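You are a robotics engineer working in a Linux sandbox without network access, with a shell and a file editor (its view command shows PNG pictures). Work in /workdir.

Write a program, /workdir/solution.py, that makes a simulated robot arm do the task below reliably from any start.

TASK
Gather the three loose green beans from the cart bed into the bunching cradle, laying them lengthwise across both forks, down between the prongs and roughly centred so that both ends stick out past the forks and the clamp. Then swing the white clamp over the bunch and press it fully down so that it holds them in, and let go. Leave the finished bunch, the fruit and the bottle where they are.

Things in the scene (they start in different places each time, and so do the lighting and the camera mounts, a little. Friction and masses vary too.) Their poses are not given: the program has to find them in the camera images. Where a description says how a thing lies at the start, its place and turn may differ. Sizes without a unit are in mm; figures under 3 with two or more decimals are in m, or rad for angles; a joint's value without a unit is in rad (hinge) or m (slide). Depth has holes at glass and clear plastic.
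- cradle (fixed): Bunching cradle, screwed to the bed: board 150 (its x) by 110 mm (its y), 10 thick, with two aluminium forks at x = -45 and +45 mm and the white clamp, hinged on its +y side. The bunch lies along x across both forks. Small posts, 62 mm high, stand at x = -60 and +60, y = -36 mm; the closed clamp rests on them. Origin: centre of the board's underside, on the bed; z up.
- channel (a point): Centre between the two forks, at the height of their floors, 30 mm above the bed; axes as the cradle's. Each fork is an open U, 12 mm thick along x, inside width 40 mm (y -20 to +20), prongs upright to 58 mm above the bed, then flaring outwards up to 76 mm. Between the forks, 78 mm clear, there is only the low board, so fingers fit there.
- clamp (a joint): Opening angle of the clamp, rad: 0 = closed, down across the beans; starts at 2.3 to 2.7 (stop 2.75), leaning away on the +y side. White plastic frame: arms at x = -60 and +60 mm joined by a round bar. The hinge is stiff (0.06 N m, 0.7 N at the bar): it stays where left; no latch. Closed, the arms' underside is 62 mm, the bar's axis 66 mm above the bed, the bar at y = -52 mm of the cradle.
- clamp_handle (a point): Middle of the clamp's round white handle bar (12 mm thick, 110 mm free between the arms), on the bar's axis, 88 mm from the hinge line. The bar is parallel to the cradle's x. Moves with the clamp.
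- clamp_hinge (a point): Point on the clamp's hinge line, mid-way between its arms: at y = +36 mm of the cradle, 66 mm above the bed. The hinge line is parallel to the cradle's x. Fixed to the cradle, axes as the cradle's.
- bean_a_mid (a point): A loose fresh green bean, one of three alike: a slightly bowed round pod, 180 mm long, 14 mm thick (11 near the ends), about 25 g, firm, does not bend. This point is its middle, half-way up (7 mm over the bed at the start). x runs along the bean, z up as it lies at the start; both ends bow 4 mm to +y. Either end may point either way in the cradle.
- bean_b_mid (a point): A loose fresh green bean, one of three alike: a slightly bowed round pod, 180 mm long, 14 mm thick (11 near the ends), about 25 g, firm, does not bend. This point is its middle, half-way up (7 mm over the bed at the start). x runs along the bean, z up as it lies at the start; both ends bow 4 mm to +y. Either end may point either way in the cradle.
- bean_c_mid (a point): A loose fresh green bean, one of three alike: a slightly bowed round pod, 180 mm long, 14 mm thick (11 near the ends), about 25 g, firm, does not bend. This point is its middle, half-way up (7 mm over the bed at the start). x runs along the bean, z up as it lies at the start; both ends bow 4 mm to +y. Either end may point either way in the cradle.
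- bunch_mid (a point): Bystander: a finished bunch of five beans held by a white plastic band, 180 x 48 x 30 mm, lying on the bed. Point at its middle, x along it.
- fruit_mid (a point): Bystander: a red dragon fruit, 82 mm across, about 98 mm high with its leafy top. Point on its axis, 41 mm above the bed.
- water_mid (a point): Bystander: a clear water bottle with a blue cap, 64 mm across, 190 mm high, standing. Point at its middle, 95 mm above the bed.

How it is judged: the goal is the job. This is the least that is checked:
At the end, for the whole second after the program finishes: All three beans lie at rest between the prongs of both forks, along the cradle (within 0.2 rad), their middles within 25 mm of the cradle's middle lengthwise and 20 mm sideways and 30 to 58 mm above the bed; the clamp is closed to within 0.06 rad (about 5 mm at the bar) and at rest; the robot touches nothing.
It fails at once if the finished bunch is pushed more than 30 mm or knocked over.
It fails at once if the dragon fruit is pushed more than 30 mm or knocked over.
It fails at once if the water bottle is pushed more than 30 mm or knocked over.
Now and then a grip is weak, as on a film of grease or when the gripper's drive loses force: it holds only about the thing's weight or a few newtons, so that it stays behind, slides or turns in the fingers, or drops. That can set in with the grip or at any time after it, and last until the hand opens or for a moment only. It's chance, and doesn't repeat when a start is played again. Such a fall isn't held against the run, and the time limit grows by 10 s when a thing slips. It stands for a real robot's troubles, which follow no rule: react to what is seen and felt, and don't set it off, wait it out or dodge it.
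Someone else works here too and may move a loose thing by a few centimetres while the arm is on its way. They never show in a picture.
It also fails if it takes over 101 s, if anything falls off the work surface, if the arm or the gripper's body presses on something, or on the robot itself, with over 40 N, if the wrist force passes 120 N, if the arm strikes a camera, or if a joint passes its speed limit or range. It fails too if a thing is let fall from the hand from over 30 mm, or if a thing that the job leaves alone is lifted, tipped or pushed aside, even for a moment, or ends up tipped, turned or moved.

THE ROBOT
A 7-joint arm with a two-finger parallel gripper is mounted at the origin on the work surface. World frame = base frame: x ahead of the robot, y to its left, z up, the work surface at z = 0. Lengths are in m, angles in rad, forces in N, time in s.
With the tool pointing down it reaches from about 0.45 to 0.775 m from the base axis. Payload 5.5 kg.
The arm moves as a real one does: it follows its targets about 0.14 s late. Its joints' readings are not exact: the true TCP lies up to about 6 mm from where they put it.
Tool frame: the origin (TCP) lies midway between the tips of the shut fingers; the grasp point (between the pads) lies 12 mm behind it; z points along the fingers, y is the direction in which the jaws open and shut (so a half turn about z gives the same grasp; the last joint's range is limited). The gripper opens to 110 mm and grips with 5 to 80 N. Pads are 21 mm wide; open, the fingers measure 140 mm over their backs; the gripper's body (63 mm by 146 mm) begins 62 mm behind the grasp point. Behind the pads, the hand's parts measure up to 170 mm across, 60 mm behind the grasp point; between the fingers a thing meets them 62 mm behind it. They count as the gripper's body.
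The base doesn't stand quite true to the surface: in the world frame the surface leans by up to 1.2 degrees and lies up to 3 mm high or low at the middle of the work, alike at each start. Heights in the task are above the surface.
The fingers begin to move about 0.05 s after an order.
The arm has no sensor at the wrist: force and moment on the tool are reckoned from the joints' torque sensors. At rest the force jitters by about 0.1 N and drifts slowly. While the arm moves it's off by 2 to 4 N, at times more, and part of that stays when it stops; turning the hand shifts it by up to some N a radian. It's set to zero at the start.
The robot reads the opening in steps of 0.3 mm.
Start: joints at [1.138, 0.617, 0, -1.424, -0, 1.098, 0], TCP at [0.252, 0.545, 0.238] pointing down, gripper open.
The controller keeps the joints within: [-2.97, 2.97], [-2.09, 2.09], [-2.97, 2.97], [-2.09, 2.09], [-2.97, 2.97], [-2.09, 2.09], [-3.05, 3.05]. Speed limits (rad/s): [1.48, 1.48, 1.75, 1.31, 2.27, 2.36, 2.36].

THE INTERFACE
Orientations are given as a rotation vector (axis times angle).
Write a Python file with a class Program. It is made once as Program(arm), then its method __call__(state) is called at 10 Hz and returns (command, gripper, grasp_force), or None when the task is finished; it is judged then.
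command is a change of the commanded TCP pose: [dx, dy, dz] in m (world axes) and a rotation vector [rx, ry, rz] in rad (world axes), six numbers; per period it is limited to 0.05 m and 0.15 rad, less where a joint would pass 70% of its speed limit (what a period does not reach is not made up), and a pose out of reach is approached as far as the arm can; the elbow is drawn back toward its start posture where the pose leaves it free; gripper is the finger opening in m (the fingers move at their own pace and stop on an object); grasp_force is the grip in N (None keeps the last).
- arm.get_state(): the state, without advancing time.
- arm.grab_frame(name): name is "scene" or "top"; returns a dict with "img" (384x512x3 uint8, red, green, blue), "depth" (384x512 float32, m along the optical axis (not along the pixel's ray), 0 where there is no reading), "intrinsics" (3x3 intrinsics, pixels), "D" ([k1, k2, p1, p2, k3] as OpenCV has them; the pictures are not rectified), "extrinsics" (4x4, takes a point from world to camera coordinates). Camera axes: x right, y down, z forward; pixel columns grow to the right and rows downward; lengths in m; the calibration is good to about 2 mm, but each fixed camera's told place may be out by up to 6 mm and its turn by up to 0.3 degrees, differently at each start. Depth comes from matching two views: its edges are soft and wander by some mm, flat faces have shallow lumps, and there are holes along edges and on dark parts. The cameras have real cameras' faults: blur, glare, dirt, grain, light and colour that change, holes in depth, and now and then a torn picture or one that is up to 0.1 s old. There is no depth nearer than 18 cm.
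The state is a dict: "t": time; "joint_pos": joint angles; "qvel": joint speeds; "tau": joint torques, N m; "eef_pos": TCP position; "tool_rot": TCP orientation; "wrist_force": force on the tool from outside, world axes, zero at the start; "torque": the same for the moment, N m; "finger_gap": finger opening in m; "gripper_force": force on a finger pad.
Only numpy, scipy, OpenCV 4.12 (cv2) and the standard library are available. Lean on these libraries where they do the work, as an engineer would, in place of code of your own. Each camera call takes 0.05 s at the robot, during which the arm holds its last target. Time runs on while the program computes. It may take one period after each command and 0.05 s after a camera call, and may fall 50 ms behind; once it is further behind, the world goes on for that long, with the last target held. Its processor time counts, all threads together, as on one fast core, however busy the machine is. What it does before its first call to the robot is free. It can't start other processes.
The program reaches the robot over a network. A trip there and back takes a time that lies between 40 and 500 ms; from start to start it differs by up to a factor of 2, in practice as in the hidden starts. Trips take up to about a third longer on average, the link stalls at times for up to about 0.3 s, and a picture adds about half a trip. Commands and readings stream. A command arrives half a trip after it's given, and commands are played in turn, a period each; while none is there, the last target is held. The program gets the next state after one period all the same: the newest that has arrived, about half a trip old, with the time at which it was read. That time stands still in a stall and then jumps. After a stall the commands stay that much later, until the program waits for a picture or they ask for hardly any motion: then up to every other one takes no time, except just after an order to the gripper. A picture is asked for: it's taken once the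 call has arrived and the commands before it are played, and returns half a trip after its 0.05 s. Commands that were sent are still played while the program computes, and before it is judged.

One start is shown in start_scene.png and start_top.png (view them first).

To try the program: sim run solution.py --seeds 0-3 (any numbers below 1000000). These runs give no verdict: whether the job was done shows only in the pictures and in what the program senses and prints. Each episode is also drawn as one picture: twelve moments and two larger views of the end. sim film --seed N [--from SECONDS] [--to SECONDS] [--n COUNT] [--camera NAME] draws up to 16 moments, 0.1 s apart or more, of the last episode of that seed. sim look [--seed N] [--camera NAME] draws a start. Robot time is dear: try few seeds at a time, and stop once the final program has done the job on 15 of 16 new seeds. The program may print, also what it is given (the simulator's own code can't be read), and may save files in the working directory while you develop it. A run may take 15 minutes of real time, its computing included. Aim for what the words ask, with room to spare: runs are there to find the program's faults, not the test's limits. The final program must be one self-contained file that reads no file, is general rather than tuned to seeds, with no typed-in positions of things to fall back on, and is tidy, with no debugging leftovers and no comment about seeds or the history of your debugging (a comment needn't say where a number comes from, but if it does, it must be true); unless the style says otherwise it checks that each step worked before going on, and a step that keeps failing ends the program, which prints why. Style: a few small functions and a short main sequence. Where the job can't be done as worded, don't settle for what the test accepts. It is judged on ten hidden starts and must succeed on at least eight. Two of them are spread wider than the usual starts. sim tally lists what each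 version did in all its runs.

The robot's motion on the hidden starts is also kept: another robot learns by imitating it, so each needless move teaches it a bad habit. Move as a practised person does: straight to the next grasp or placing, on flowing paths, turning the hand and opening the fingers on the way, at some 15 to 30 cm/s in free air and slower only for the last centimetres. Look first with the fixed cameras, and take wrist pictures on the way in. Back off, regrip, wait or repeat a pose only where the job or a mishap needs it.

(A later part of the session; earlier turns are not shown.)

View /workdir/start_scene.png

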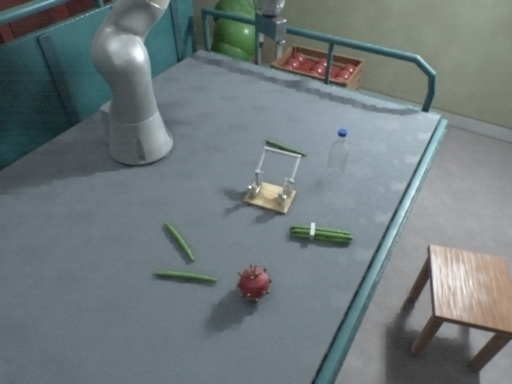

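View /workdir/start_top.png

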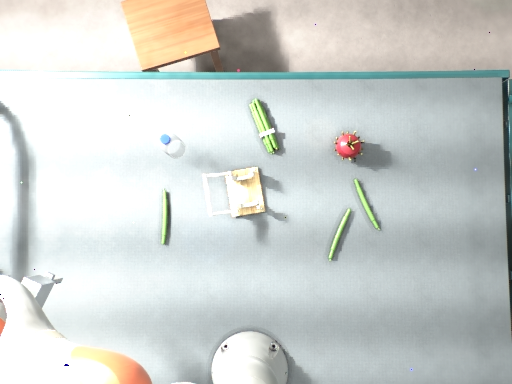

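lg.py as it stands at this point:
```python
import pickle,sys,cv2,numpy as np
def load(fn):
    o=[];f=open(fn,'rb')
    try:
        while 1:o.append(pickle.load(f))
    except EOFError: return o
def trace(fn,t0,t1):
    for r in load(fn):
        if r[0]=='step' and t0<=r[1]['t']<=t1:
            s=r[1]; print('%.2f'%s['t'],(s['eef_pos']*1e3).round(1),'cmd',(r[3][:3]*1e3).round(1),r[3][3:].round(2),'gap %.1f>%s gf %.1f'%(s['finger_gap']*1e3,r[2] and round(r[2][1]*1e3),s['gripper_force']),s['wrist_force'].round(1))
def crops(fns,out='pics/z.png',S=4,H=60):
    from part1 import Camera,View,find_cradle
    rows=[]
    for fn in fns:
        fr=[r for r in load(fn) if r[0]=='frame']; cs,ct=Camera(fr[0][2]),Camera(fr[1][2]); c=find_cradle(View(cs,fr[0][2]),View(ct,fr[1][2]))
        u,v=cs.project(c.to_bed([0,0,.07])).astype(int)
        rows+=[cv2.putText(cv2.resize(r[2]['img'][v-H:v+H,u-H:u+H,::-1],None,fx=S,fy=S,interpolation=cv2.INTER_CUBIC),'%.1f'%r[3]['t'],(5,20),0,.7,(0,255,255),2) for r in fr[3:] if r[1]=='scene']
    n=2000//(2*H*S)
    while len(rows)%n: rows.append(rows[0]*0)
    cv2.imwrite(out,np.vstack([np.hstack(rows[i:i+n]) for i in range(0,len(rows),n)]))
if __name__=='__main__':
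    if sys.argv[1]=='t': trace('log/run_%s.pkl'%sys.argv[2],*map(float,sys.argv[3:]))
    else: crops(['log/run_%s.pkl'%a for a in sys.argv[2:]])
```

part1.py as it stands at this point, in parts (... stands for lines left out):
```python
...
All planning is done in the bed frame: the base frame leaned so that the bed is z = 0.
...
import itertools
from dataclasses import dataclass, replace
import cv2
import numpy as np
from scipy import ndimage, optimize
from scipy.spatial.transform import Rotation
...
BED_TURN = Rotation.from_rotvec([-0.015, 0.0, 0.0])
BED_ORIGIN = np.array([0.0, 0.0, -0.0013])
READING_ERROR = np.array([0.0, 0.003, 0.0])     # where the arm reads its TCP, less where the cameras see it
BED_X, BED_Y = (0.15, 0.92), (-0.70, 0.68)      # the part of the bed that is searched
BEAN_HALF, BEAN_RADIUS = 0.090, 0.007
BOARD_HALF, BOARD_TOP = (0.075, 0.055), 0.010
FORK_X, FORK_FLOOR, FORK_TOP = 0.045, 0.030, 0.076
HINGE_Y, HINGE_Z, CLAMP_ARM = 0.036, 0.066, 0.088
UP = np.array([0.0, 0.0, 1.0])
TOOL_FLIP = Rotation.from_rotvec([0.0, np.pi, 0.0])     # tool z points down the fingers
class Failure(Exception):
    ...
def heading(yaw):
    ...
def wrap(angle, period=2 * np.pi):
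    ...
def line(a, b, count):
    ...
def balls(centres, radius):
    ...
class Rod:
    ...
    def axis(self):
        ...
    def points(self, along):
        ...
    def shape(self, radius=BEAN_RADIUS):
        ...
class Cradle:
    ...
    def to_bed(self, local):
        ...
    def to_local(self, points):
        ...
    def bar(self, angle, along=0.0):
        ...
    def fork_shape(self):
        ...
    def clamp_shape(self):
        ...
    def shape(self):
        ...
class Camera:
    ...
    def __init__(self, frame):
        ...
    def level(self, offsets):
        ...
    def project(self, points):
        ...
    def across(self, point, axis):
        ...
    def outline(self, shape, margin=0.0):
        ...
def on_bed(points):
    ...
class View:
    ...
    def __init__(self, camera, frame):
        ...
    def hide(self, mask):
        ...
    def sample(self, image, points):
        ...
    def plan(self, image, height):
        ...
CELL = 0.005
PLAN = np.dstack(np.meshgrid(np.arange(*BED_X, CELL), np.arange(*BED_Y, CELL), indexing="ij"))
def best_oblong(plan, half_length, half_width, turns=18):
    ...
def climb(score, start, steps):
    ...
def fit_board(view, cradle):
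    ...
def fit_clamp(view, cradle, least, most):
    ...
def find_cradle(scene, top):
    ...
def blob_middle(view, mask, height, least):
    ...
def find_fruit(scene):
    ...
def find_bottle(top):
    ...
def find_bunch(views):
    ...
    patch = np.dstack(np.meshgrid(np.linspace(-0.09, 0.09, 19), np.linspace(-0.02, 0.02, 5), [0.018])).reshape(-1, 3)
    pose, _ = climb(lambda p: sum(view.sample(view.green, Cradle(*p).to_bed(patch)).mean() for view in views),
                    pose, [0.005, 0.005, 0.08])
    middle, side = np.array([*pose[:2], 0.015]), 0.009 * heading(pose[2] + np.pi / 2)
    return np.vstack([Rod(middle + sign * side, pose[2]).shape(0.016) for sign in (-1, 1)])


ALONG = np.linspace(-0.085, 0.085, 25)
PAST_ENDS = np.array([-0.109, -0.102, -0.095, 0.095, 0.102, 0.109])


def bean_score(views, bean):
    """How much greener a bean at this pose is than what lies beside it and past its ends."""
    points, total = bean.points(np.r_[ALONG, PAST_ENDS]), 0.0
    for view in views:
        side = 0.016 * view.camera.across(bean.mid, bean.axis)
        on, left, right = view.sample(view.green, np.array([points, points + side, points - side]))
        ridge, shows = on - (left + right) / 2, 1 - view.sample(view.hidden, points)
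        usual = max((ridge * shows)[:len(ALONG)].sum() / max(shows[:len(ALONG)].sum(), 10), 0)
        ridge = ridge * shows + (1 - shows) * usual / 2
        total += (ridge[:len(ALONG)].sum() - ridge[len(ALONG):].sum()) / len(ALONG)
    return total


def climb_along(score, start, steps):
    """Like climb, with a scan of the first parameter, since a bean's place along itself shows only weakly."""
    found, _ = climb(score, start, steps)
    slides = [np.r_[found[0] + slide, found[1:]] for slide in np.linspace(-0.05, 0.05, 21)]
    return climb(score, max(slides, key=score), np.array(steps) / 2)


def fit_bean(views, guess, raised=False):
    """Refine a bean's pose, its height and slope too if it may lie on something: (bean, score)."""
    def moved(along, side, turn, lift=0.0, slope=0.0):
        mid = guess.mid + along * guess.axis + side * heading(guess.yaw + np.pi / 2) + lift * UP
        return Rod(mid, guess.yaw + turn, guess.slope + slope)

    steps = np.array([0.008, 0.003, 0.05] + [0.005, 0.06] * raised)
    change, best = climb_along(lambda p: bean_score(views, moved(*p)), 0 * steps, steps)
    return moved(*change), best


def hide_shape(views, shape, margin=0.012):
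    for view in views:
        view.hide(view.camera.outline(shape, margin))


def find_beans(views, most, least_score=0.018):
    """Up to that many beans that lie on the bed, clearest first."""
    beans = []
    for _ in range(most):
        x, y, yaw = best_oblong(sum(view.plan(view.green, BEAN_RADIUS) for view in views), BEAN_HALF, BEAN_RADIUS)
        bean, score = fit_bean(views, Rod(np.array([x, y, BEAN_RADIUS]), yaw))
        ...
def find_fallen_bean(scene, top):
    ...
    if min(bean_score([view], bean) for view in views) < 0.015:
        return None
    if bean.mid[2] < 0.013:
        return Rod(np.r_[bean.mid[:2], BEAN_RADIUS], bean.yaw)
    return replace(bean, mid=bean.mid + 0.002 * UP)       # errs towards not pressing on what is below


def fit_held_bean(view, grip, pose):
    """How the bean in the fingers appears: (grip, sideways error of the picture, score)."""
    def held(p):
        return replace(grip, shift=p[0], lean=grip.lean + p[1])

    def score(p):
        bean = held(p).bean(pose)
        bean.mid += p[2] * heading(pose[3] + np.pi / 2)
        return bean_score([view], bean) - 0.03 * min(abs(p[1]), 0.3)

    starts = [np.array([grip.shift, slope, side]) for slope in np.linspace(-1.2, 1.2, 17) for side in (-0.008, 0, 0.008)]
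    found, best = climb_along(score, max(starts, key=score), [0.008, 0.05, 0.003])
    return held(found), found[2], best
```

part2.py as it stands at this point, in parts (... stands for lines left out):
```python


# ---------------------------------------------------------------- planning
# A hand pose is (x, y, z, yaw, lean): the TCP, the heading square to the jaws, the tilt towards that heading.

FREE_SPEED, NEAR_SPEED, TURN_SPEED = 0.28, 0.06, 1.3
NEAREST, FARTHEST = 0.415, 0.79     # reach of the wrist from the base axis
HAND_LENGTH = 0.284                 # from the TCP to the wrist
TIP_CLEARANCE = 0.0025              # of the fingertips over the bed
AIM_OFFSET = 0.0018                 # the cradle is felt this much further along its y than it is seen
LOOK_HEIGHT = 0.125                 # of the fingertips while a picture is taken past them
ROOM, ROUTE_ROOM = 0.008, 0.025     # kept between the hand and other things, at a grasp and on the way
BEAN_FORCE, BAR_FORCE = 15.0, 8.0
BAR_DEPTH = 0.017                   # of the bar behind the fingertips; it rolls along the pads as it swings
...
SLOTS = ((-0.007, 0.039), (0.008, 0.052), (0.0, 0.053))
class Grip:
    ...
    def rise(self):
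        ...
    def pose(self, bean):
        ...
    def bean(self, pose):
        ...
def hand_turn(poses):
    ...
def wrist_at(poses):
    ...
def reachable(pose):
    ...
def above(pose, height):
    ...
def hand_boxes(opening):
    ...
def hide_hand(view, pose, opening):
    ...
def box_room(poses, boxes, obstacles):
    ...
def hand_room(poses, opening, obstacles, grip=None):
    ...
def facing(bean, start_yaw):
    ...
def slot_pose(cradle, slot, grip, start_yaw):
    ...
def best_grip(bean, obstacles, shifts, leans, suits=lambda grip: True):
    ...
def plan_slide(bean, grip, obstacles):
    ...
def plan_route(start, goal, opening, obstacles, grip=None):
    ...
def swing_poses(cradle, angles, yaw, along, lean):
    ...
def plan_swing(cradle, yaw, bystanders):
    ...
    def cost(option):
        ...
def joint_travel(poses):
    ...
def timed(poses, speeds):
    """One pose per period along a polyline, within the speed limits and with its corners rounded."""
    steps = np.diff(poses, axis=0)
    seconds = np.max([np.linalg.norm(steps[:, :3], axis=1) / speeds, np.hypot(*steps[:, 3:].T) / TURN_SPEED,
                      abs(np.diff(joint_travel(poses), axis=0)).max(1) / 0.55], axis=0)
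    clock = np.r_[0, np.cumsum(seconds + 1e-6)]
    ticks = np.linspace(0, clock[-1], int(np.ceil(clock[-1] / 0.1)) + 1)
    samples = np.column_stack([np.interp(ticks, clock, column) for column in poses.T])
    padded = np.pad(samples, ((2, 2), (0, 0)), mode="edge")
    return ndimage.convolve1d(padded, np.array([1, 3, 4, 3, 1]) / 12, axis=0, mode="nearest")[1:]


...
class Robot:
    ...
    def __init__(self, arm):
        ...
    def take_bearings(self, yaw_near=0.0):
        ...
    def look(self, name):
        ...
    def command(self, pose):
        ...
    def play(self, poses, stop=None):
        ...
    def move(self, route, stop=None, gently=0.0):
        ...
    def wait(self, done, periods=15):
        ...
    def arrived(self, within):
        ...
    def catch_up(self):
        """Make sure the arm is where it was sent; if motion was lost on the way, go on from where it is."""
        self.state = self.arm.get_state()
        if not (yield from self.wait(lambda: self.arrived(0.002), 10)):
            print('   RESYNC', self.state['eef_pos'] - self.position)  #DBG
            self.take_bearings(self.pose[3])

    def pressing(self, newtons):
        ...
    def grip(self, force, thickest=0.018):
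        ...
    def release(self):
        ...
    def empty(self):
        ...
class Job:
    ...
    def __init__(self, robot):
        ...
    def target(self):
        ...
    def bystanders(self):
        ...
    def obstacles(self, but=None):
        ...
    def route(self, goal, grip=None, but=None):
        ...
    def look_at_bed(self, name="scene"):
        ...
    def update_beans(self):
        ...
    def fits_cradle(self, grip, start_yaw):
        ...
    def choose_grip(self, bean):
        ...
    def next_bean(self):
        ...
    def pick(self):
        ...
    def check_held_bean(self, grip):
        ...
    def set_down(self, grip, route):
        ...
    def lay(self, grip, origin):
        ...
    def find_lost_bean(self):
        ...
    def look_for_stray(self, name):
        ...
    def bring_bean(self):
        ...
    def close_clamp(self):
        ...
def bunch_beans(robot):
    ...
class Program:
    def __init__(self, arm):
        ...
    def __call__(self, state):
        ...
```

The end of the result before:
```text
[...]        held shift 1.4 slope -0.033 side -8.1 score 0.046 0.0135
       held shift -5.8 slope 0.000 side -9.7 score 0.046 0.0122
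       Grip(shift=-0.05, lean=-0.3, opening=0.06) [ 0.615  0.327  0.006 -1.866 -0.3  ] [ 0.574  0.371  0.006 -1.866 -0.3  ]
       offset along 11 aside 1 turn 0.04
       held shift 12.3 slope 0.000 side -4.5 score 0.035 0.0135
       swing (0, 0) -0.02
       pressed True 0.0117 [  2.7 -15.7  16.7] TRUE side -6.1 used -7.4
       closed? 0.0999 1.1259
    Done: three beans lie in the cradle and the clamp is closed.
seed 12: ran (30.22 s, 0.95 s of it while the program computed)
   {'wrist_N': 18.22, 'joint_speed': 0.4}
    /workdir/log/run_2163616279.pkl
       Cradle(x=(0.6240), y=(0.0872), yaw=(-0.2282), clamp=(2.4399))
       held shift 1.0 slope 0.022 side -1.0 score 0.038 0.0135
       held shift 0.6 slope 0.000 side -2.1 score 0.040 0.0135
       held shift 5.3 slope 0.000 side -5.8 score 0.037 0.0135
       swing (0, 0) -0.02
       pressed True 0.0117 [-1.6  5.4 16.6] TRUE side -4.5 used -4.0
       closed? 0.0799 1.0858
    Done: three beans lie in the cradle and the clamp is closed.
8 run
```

```bash
cd /workdir; grep drawn out.txt; sim film --seed 6 --from 16 --to 28 --n 16 --camera scene; python3 lg.py t 2131635052 15 28.5 | awk 'NR%2==0' | cut -c1-125
```

```bash
cd /workdir; python3 - <<'E'
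from lg import *
from part1 import *
ims=[]
for n in '2131711770 2131635052 2131709986 2131649907 2158202649 2159136539 2159524741 2163616279'.split():
    fr=[r for r in load('log/run_%s.pkl'%n) if r[0]=='frame']; cs,ct=Camera(fr[0][2]),Camera(fr[1][2]); c=find_cradle(View(cs,fr[0][2]),View(ct,fr[1][2]))
    u,v=cs.project(c.to_bed([0,0,.05])).astype(int);H=40
    ims.append(np.hstack([cv2.resize(r[2]['img'][v-H:v+H,u-H:u+H,::-1],None,fx=6,fy=6,interpolation=cv2.INTER_CUBIC) for r in fr[-2:]]))
cv2.imwrite('pics/z.png',np.vstack([np.hstack(ims[i:i+2]) for i in range(0,8,2)]))
E
```

View /workdir/pics/z.png

```text
seed 5 drawn, picture: /workdir/pics/film_39_5.png
seed 6 drawn, picture: /workdir/pics/film_39_6.png
seed 7 drawn, picture: /workdir/pics/film_39_7.png
seed 8 drawn, picture: /workdir/pics/film_39_8.png
seed 9 drawn, picture: /workdir/pics/film_39_9.png
seed 10 drawn, picture: /workdir/pics/film_39_10.png
seed 11 drawn, picture: /workdir/pics/film_39_11.png
seed 12 drawn, picture: /workdir/pics/film_39_12.png
picture: /workdir/pics/part_2_6.png
15.11 [503.9 -27.6 103.9] cmd [488.3  50.2 125. ] [-0.09  0.  ] gap 13.5>0 gf 15.0 [ 2.6 -5.4 -0.4]
15.32 [494.4  24.1 115.8] cmd [488.3  50.2 125. ] [-0.09  0.  ] gap 13.5>0 gf 15.0 [ 2.7 -4.6 -0.2]
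15.53 [489.3  50.2 121.8] cmd [488.7  50.1 122.9] [-0.09  0.  ] gap 13.5>0 gf 15.0 [ 1.7 -4.2  0.3]
16.09 [488.3  55.  122.9] cmd [492.2  49.5  99.2] [-0.09  0.  ] gap 13.5>0 gf 15.0 [ 2.3 -4.4 -0.1]
16.30 [489.4  54.8 117.6] cmd [494.9  49.   67.4] [-0.09  0.  ] gap 13.5>0 gf 15.0 [ 1.7 -4.8  2.3]
16.51 [493.   53.8  91.1] cmd [495.1  48.9  53.4] [-0.09  0.  ] gap 13.5>0 gf 15.0 [ 3.  -4.2  0. ]
16.71 [494.8  52.9  64. ] cmd [495.1  48.9  48. ] [-0.09  0.  ] gap 13.5>0 gf 15.0 [ 3.7 -5.5  0.2]
16.91 [495.   52.7  50.9] cmd [495.1  48.9  47.5] [-0.09  0.  ] gap 13.5>28 gf 15.0 [ 2.3 -5.2 -0.2]
17.05 [495.   52.6  46.9] cmd [495.1  48.9  47.5] [-0.09  0.  ] gap 13.5>28 gf 15.0 [ 2.5 -5.1 -0. ]
17.30 [495.1  52.6  45.5] cmd [495.2  49.4  58.6] [-0.09 -0.  ] gap 27.8>60 gf 0.0 [ 2.2 -4.5  0.5]
17.50 [495.1  52.6  45.5] cmd [498.6  61.1  95.7] [-0.12 -0.02] gap 28.1>60 gf 0.0 [ 2.4 -4.4  0.6]
17.71 [495.   52.8  49.5] cmd [509.1  97.1 128.9] [-0.22 -0.1 ] gap 58.4>60 gf 0.0 [ 2.3 -4.3 -2.5]
17.91 [496.7  58.   74.2] cmd [522.5 143.2 143.5] [-0.34 -0.19] gap 59.9>60 gf 0.0 [ 2.7 -5.3 -1. ]
18.11 [504.1  82.2 110. ] cmd [536.3 190.6 143.8] [-0.47 -0.29] gap 59.9>60 gf 0.0 [ 1.5 -6.5 -0.3]
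18.31 [516.2 123.8 133.1] cmd [550.2 238.3 139.1] [-0.6  -0.39] gap 59.9>60 gf 0.0 [ 1.4 -6.9  2.5]
18.50 [529.  168.3 139.2] cmd [562.5 280.6 133.3] [-0.71 -0.47] gap 59.9>60 gf 0.0 [ 1.2 -7.1  2.4]
18.70 [542.9 215.8 136.5] cmd [572.2 313.9 128.8] [-0.8  -0.54] gap 59.9>60 gf 0.0 [ 2.5 -7.9  2.2]
18.91 [556.8 263.3 130.5] cmd [578.7 336.2 125.8] [-0.86 -0.59] gap 59.9>60 gf 0.0 [ 2.2 -7.4  1.9]
19.11 [567.8 301.4 125.2] cmd [580.3 341.6 125. ] [-0.87 -0.6 ] gap 59.9>60 gf 0.0 [ 1.9 -8.4  3.2]
19.75 [580.3 346.4 118.5] cmd [584.3 336.9 115.9] [-0.87 -0.6 ] gap 59.9>60 gf 0.0 [ 0.9 -9.4  3.7]
19.96 [580.7 346.  117.6] cmd [599.5 318.7  81.3] [-0.87 -0.6 ] gap 59.9>60 gf 0.0 [ 0.4 -8.3  5. ]
20.15 [586.7 339.1 104.7] cmd [617.7 296.9  39.7] [-0.87 -0.6 ] gap 59.9>60 gf 0.0 [ 0.1 -5.2  6.1]
20.37 [603.3 318.7  67.3] cmd [628.7 283.8  14.8] [-0.87 -0.6 ] gap 59.9>60 gf 0.0 [ 1.4 -9.2 -0. ]
20.55 [612.  308.2  47.6] cmd [631.3 280.7   8.8] [-0.87 -0.6 ] gap 59.9>60 gf 0.0 [-0.4 -8.   6.2]
20.77 [625.3 291.3  17.2] cmd [631.5 280.5   8.4] [-0.87 -0.6 ] gap 59.9>0 gf 0.0 [ 1.1 -8.   2.7]
20.97 [630.4 284.7   5.2] cmd [631.5 280.5   8.4] [-0.87 -0.6 ] gap 59.9>0 gf 0.0 [ 0.  -7.8  2.7]
21.16 [631.4 283.6   3.1] cmd [631.5 280.5   8.4] [-0.87 -0.6 ] gap 30.9>0 gf 0.0 [ 0.3 -8.3  3.1]
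21.36 [631.5 283.6   2.9] cmd [625.6 282.6  12.4] [-0.87 -0.6 ] gap 13.3>0 gf 14.8 [-0.  -8.2  4. ]
21.57 [631.5 283.6   3. ] cmd [596.  293.5  19.3] [-0.87 -0.6 ] gap 13.3>0 gf 14.8 [ 0.7 -8.5  3.9]
21.77 [628.1 284.7   5.2] cmd [563.9 305.2  17.3] [-0.87 -0.6 ] gap 13.3>0 gf 14.8 [ 2.4 -9.4  2.6]
21.97 [607.2 292.7  11.5] cmd [556.4 307.9  10.6] [-0.87 -0.6 ] gap 13.3>0 gf 14.8 [ 1.9 -8.   2.3]
22.16 [575.6 304.5  12.5] cmd [556.4 307.9   8.4] [-0.87 -0.6 ] gap 13.3>0 gf 14.8 [-0.5 -7.8  4. ]
22.37 [558.7 310.5   6.9] cmd [556.4 307.9   8.4] [-0.87 -0.6 ] gap 13.3>28 gf 14.8 [-0.2 -7.6  3.6]
22.57 [556.5 311.    3.1] cmd [556.4 307.9   8.4] [-0.87 -0.6 ] gap 14.8>28 gf 0.0 [-0.4 -7.9  3. ]
22.77 [556.4 311.    2.5] cmd [556.5 307.7  19.3] [-0.87 -0.59] gap 27.8>60 gf 0.0 [-0.1 -7.5  2.6]
22.96 [556.3 311.    2.5] cmd [559.3 304.4  54.6] [-0.87 -0.49] gap 28.6>60 gf 0.0 [-0.1 -7.6  2.3]
23.17 [556.2 311.    8.6] cmd [565.5 297.   90.8] [-0.87 -0.26] gap 59.2>60 gf 0.0 [-0.3 -7.8 -0.2]
23.36 [557.6 309.7  33.8] cmd [571.  290.5 117.9] [-0.87 -0.05] gap 59.9>60 gf 0.0 [-1.3 -7.5  2.1]
23.57 [562.4 303.6  69.5] cmd [572.4 288.8 125. ] [-0.87  0.  ] gap 59.9>60 gf 0.0 [-0.3 -6.5  2.5]
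24.18 [571.8 294.  116.3] cmd [572.4 288.8 125. ] [-0.87  0.  ] gap 59.9>60 gf 0.0 [ 1.1 -8.5 -0.7]
24.38 [571.8 294.  116.4] cmd [572.4 288.8 125. ] [-0.87  0.  ] gap 59.9>60 gf 0.0 [ 1.3 -8.8 -0.7]
24.59 [571.8 294.  116.5] cmd [572.4 288.8 125. ] [-0.87  0.  ] gap 59.9>60 gf 0.0 [ 1.3 -9.  -0.8]
24.78 [571.8 294.  116.5] cmd [572.4 288.8 125. ] [-0.87  0.  ] gap 59.9>60 gf 0.0 [ 1.2 -9.  -0.7]
24.99 [571.8 294.  116.4] cmd [572.4 288.8 125. ] [-0.87  0.  ] gap 59.9>60 gf 0.0 [ 1.3 -9.  -0.8]
25.19 [571.8 294.  116.5] cmd [571.9 289.1 110.7] [-0.87 -0.01] gap 59.9>60 gf 0.0 [ 1.3 -9.  -0.7]
25.38 [571.8 294.1 115.2] cmd [572.2 288.9  67.7] [-0.87 -0.  ] gap 59.9>60 gf 0.0 [ 1.5 -8.4  1.4]
25.57 [572.2 293.8 100. ] cmd [572.4 288.8  22.7] [-0.87 -0.  ] gap 59.9>60 gf 0.0 [ 1.4 -6.3  3.3]
25.79 [572.6 292.9  54.3] cmd [572.4 288.8   4.9] [-0.87  0.  ] gap 59.9>60 gf 0.0 [ 1.  -7.8  0.4]
25.98 [572.4 292.1  16.4] cmd [572.4 288.8   2.5] [-0.87  0.  ] gap 59.9>60 gf 0.0 [-0.5 -8.5 -0.3]
26.18 [5.723e+02 2.918e+02 4.000e-01] cmd [572.4 288.8   2.5] [-0.87  0.  ] gap 59.9>0 gf 0.0 [ 0.5 -7.5 -0.6]
26.39 [572.4 291.8  -2.8] cmd [572.4 288.8   2.5] [-0.87  0.  ] gap 45.9>0 gf 0.0 [ 0.7 -8.   0.9]
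26.58 [572.4 291.8  -3.1] cmd [572.2 288.2  13.3] [-0.87  0.  ] gap 13.5>0 gf 15.0 [ 0.3 -8.   2.5]
26.79 [572.4 291.8  -2.7] cmd [568.2 276.5  50.1] [-0.83  0.  ] gap 13.5>0 gf 15.0 [ 0.5 -7.8  0.4]
26.99 [571.8 290.9   7.8] cmd [557.6 245.7  89.5] [-0.74  0.  ] gap 13.5>0 gf 15.0 [ 1.2 -7.9 -3.2]
27.19 [568.4 280.6  41.1] cmd [544.7 208.  123.7] [-0.62  0.  ] gap 13.5>0 gf 15.0 [ 1.9 -6.3 -0.3]
27.38 [559.5 254.3  79. ] cmd [529.5 163.7 142.1] [-0.48  0.  ] gap 13.5>0 gf 15.0 [ 2.  -6.6  0. ]
27.58 [547.  217.9 114. ] cmd [512.6 114.6 141.6] [-0.32  0.  ] gap 13.5>0 gf 15.0 [ 1.4 -5.3 -0. ]
27.79 [531.6 172.8 135.7] cmd [496.5  67.7 131.8] [-0.17  0.  ] gap 13.5>0 gf 15.0 [ 0.7 -5.2  1.2]
27.99 [515.  124.3 138. ] cmd [488.2  43.6 125.5] [-0.09  0.  ] gap 13.5>0 gf 15.0 [ 2.9 -5.2  0.7]
28.19 [499.   78.2 130.4] cmd [487.5  41.6 125. ] [-0.09  0.  ] gap 13.5>0 gf 15.0 [ 2.3 -5.   0.6]
28.38 [489.8  52.4 124.5] cmd [488.2  41.5 123. ] [-0.09  0.  ] gap 13.5>0 gf 15.0 [ 2.6 -5.6 -1.1]
```

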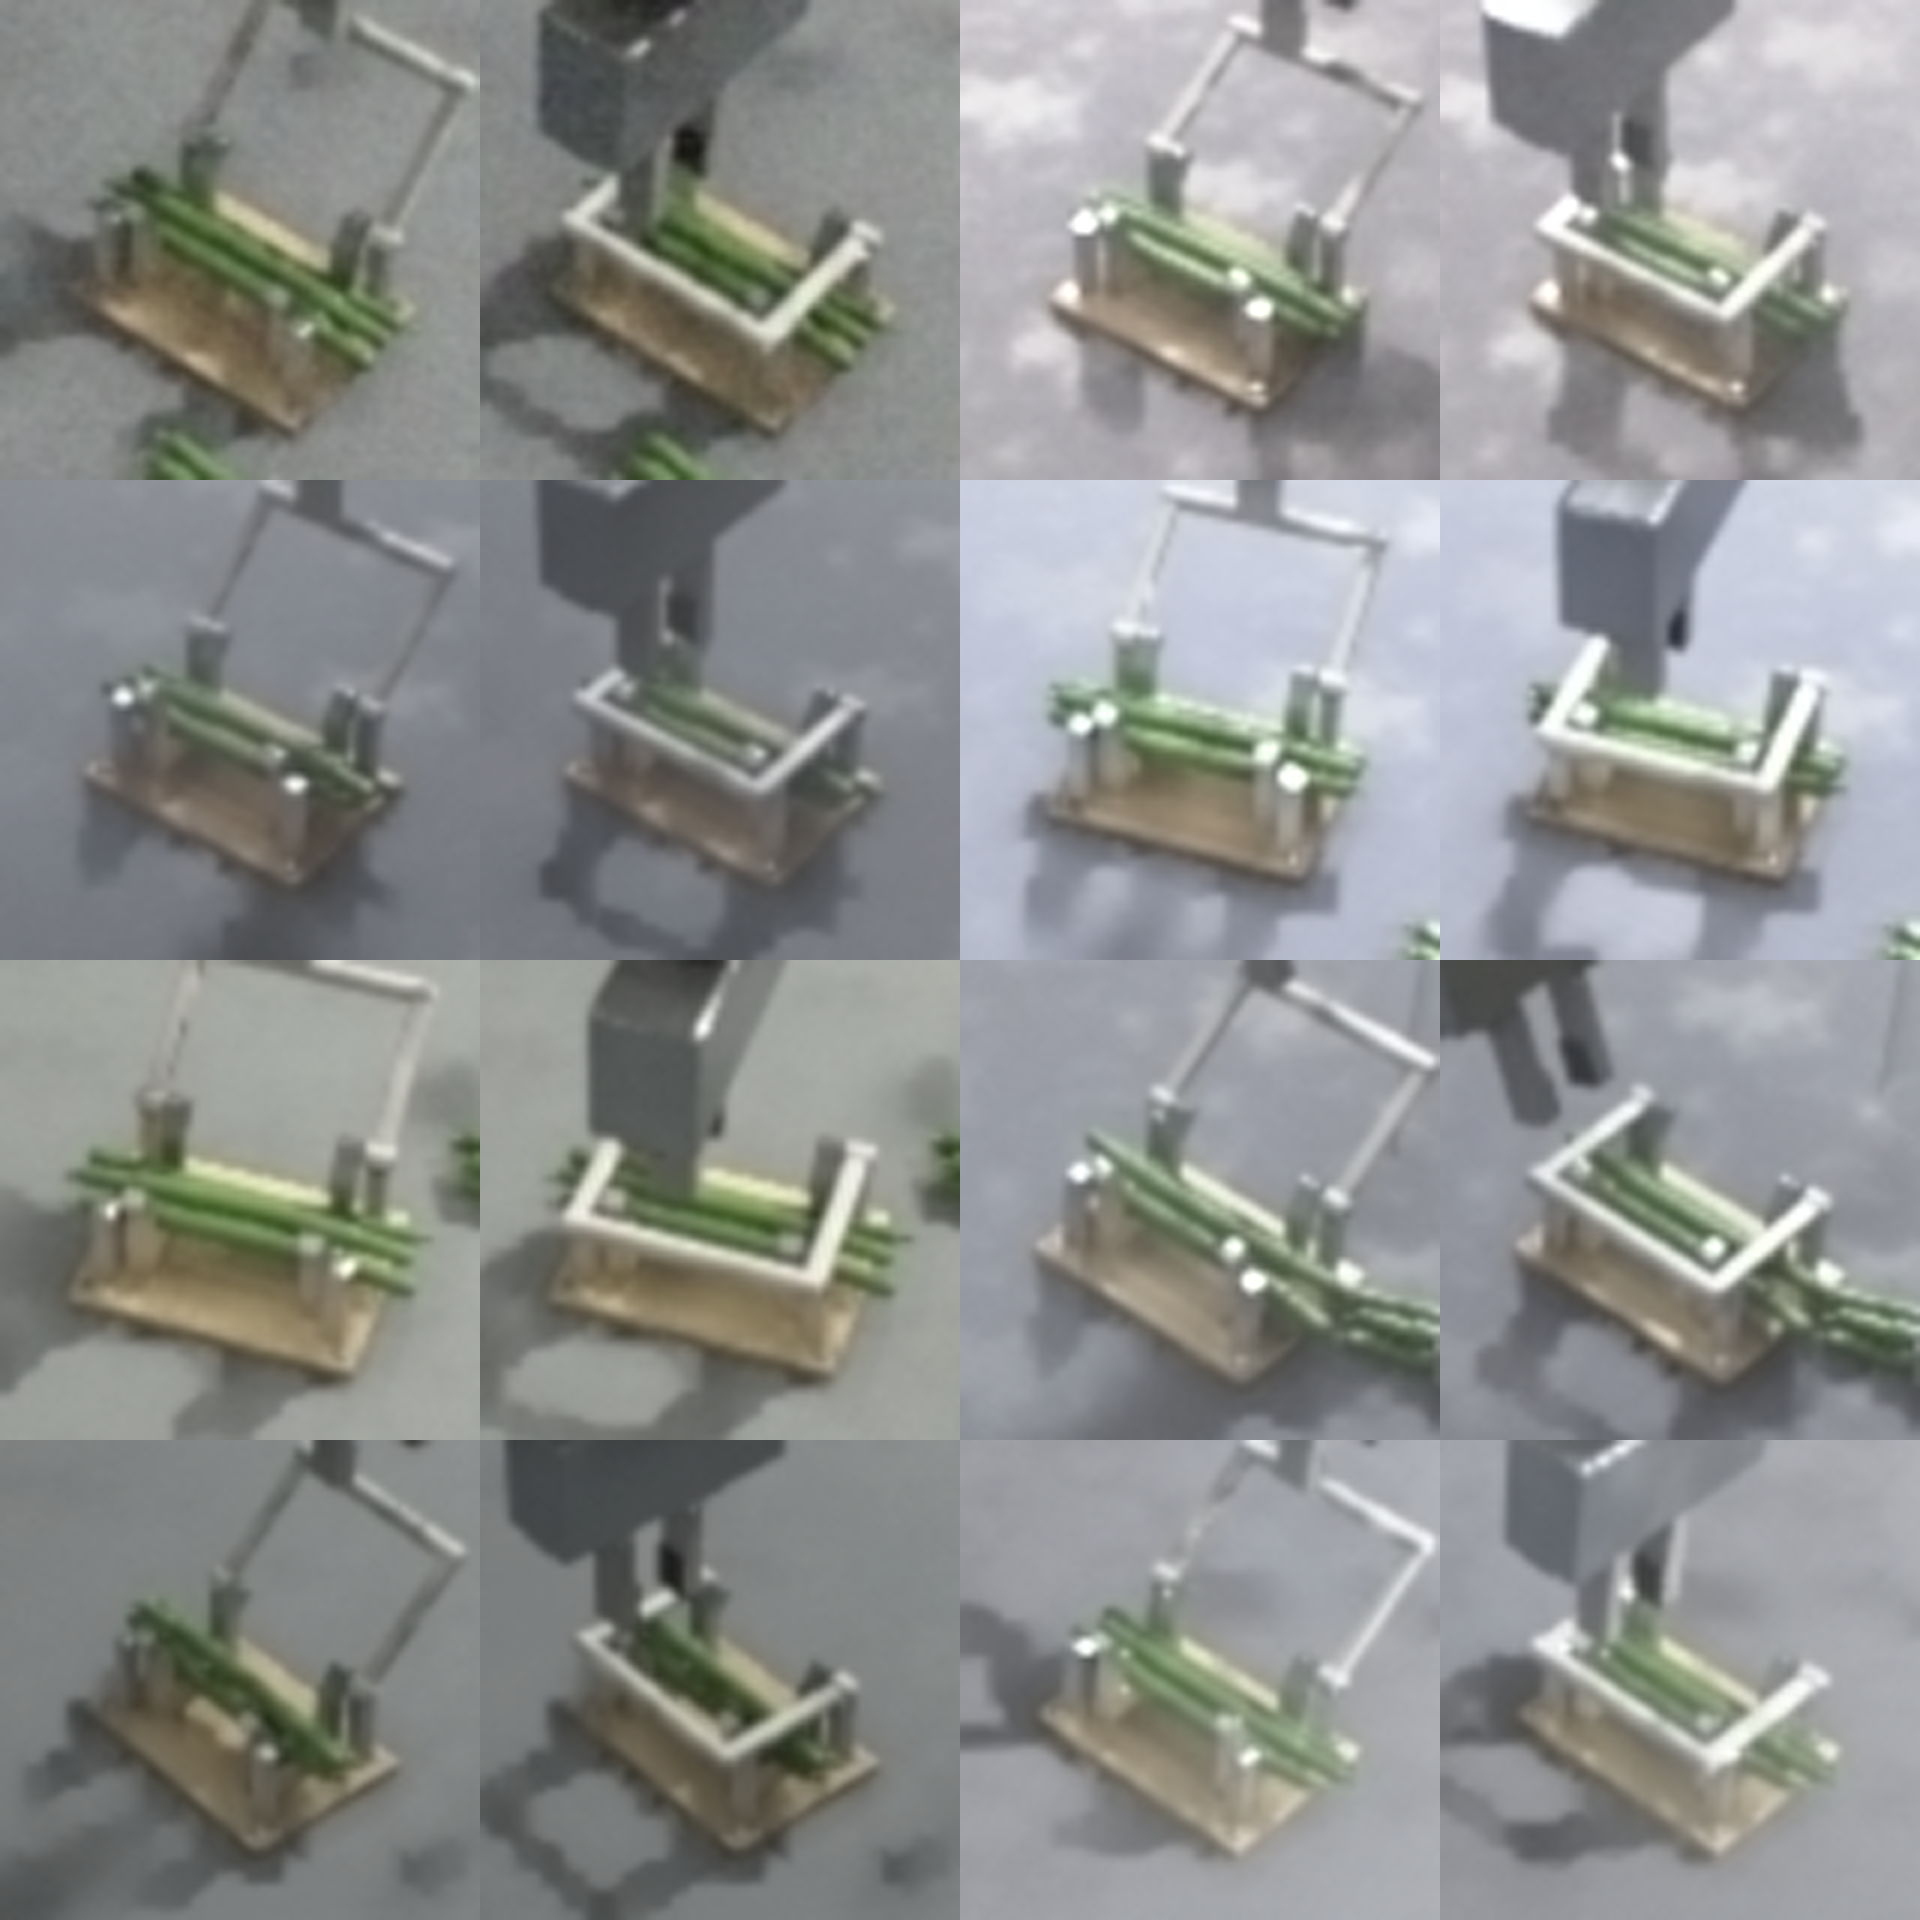

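```bash
cd /workdir; cat > off7.py <<'E'
from lg import *
import glob,re,time
src=re.sub(r'.*#DBG\n','',open('part1.py').read()+open('part2.py').read())
old="usual = max((ridge * shows)[:len(ALONG)].sum() / max(shows[:len(ALONG)].sum(), 10), 0)"
class A:
    def get_state(s): return s.st
    def grab_frame(s,n): return s.q.pop(0)
for new in [old]+["usual = %s * max(np.sort((ridge * shows)[:len(ALONG)])[-%d:].mean(), 0)"%a for a in((1,5),(.8,5),(1.2,5))]:
  exec(src.replace(old,new)); H=[];O=[];S=[]
  for n in '1777672568 1777706801 1777693675 1798080915 1798720393 2131711770 2131709986 2131649907 2158202649 2159136539 2163616279'.split():
    L=load('log/run_%s.pkl'%n); fr=[]; pose=None
    for r in L:
        if r[0]=='step': pose=r[3]
        else: fr.append((r,pose))
    a=A(); a.st=fr[0][0][3]; a.q=[fr[0][0][2],fr[1][0][2]]; rb=Robot(a); job=Job(rb); B=list(job.loose)
    for i in(2,4,6):
        r,rb.pose=fr[i]; rb.opening=.06; a.q=[r[2]]
        for sb in find_beans([job.look_at_bed()],4-i//2):
            k=min(B,key=lambda b:np.linalg.norm(b.mid-sb.mid)); O.append((sb.mid-k.mid)@k.axis*1e3)
        r,pose=fr[i+1]; v=View(rb.cameras['scene'],r[2]); hide_shape([v],job.bunch,.006); hide_hand(v,pose,.014)
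        g,side,sc=fit_held_bean(v,Grip(0,pose[4]),pose); H.append(g.shift*1e3)
    r,rb.pose=fr[8]; a.q=[r[2]]; rb.opening=.045; v=job.look_at_bed(); x,y,yaw=best_oblong(v.plan(v.green,.007),.09,.007); S.append(fit_bean([v],Rod(np.array([x,y,.007]),yaw))[1])
  print(new,'\n held',np.round(H).astype(int),'\n hover',np.sort(np.abs(O)).round().astype(int)[-25:],'\n stray',np.round(S,3))
E
OMP_NUM_THREADS=1 python3 off7.py
```

```text
usual = max((ridge * shows)[:len(ALONG)].sum() / max(shows[:len(ALONG)].sum(), 10), 0) 
 held [-1 12 -2  5  7  1  0 -2  8  4 -4 12 -1 -1 -2  0  1 -2 -1 -2  1 -1 -1  2
  1  0 -1 -1  7 -1  1  1  5] 
 hover [ 3  3  3  4  4  4  4  4  4  4  5  5  5  5  5  8 11 11 12 17 19 20 20 25
 28] 
 stray [0.001 0.003 0.002 0.011 0.002 0.007 0.011 0.003 0.003 0.007 0.01 ]
usual = 1 * max(np.sort((ridge * shows)[:len(ALONG)])[-5:].mean(), 0) 
 held [-1 19 -9  5  1  0 -1 -2  8  9 -4 17  6  6  5  0  0 -2  5 -2  2 -5 -1  2
  1  0  5 -8  7  4  8  8  4] 
 hover [ 3  3  3  3  4  4  4  4  4  4  4  5  5  5  5  5  5 11 12 17 19 20 20 21
 25] 
 stray [0.001 0.003 0.002 0.011 0.002 0.007 0.011 0.002 0.003 0.009 0.011]
usual = 0.8 * max(np.sort((ridge * shows)[:len(ALONG)])[-5:].mean(), 0) 
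 held [ -8  33  -9  -2   1   0  -1  -2   7   9 -10  13   6   6  -2   0   1  -2
   5  -8   1  -4  -8   2   1   0  -1  -8   7  -1   0   8   5] 
 hover [ 3  3  3  4  4  4  4  4  4  4  5  5  5  5  5  8 10 11 12 19 20 20 24 25
 28] 
 stray [0.001 0.003 0.002 0.011 0.002 0.007 0.011 0.002 0.003 0.008 0.01 ]
usual = 1.2 * max(np.sort((ridge * shows)[:len(ALONG)])[-5:].mean(), 0) 
 held [-1 18 19  5  1  0 -1 -2  7 10 -4 17  6  6  5  0  0 -2  6 -8  2  1 -1  2
  8  0  5 -1  7  4  8  8  5] 
 hover [ 3  3  3  3  3  4  4  4  4  4  4  5  5  5  5  5  5 12 15 17 19 20 20 25
 28] 
 stray [0.001 0.003 0.002 0.011 0.002 0.007 0.011 0.002 0.004 0.009 0.012]
```

```bash
cd /workdir; python3 - <<'E'
def R(a,b):
    global s
    assert a in s,a
    s=s.replace(a,b)
s=open('part1.py').read()
a=s.index("ALONG = np.linspace"); b=s.index("def hide_shape")
s=s[:a]+'''ALONG = np.linspace(-0.085, 0.085, 25)


def green_ridge(view, bean, along):
    """How much greener it is on the bean's axis than beside it, and how far each place shows."""
    points, side = bean.points(along), 0.016 * view.camera.across(bean.mid, bean.axis)
    on, left, right = view.sample(view.green, np.array([points, points + side, points - side]))
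    return on - (left + right) / 2, 1 - view.sample(view.hidden, points)


def bean_score(views, bean):
    """The mean green ridge along a bean at this pose; hidden stretches count half as much as the rest."""
    ridges = [green_ridge(view, bean, ALONG) for view in views]
    return sum(ridge @ shows / len(ALONG) * (1 + (1 - shows).sum() / 2 / max(shows.sum(), 10)) for ridge, shows in ridges)


def slide_to_ends(views, bean):
    """How far to slide a bean along itself for its ends to lie where the green stops."""
    along, evidence = np.arange(-75, 76) * 0.002, 0.0
    for view in views:
        ridge, shows = green_ridge(view, bean, along)
        evidence = evidence + shows * (ridge - 0.45 * np.sort(ridge * shows)[-20:].mean())
    covered = np.convolve(evidence, np.ones(89), "valid")
    slides = along[44:-44]
    return slides[np.argmax(covered - 0.002 * covered.max() * abs(slides) / 0.002)]


def fit_bean(views, bean, raised=False):
    """Refine a bean's pose, its height and slope too if it may lie on something: (bean, score)."""
    def moved(side, turn, lift=0.0, slope=0.0):
        return Rod(bean.mid + side * heading(bean.yaw + np.pi / 2) + lift * UP, bean.yaw + turn, bean.slope + slope)

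    steps = np.array([0.003, 0.05] + [0.005, 0.06] * raised)
    for _ in range(2):
        bean = moved(*climb(lambda p: bean_score(views, moved(*p)), 0 * steps, steps)[0])
        bean.mid += slide_to_ends(views, bean) * bean.axis
    return bean, bean_score(views, bean)


'''+s[b:]
a=s.index("def fit_held_bean")
s=s[:a]+'''def fit_held_bean(view, grip, pose):
    """How the bean in the fingers appears: (grip, sideways error of the picture, score)."""
    def bean(slope, side):
        held = replace(grip, lean=grip.lean + slope).bean(pose)
        return replace(held, mid=held.mid + side * heading(pose[3] + np.pi / 2))

    def score(p):
        return bean_score([view], bean(*p)) - 0.03 * min(abs(p[0]), 0.3)

    start = max(itertools.product(np.linspace(-1.2, 1.2, 17), (-0.008, 0, 0.008)), key=score)
    (slope, side), best = climb(score, np.array(start), [0.05, 0.003])
    return Grip(grip.shift - slide_to_ends([view], bean(slope, side)), grip.lean + slope), side, best
'''
open('part1.py','w').write(s)
s=open('part2.py').read()
R("FREE_SPEED, NEAR_SPEED, TURN_SPEED = 0.28, 0.06, 1.3","FREE_SPEED, NEAR_SPEED, TURN_SPEED, LEAN_SPEED = 0.28, 0.06, 1.3, 0.7")
R("np.hypot(*steps[:, 3:].T) / TURN_SPEED,","np.linalg.norm(steps[:, 3:] / [TURN_SPEED, LEAN_SPEED], axis=1),")
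R('''        if not (yield from self.wait(lambda: self.arrived(0.002), 10)):
''','''        yield from self.wait(lambda: self.arrived(0.001) or abs(self.state["qvel"]).max() < 0.01, 10)
        if not self.arrived(0.0015):
''')
open('part2.py','w').write(s)
s=open('off7.py').read()
R('for new in [old]+["usual = %s * max(np.sort((ridge * shows)[:len(ALONG)])[-%d:].mean(), 0)"%a for a in((1,5),(.8,5),(1.2,5))]:','old="0.45 * np.sort"\nfor new in [old,"0.35 * np.sort","0.55 * np.sort"]:')
open('off7.py','w').write(s)
E
OMP_NUM_THREADS=1 python3 off7.py
```

```text
0.45 * np.sort 
 held [ -2  24   0   0   4   2   4   2   8   6  -8  12  -6  -2  -6   4   0   4
   4 -10   2  -2  -2   0  -2  -2  -2  -8   4   0   4   4   6] 
 hover [ 3  3  3  3  3  3  4  4  4  4  4  4  5  5  5  5  6 10 13 18 20 20 22 24
 27] 
 stray [0.    0.004 0.002 0.011 0.002 0.007 0.01  0.003 0.003 0.008 0.009]
0.35 * np.sort 
 held [ -4  22  -4   0   4   2   2   0   6   2 -10  12  -2   0   0   2   0   0
   2 -12   2  -2  -2   0  -2   0  -2 -10   4   0   0   0   0] 
 hover [ 3  3  3  3  3  4  4  4  4  4  5  5  5  5  5  5  6  6 11 18 20 22 22 23
 24] 
 stray [0.    0.004 0.002 0.011 0.002 0.007 0.011 0.003 0.003 0.008 0.009]
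0.55 * np.sort 
 held [  0  24   2   0   4   2   6   6  10   8  -6  12 -12  -6 -10   4   0   4
   8  -8   2  -2  -2   2  -8  -2  -6  -6   4   0   6   8  10] 
 hover [ 3  3  3  3  3  4  4  4  4  5  5  5  5  6  6  7  7 13 14 16 18 20 22 24
 29] 
 stray [0.    0.004 0.002 0.011 0.002 0.007 0.011 0.003 0.003 0.007 0.01 ]
```

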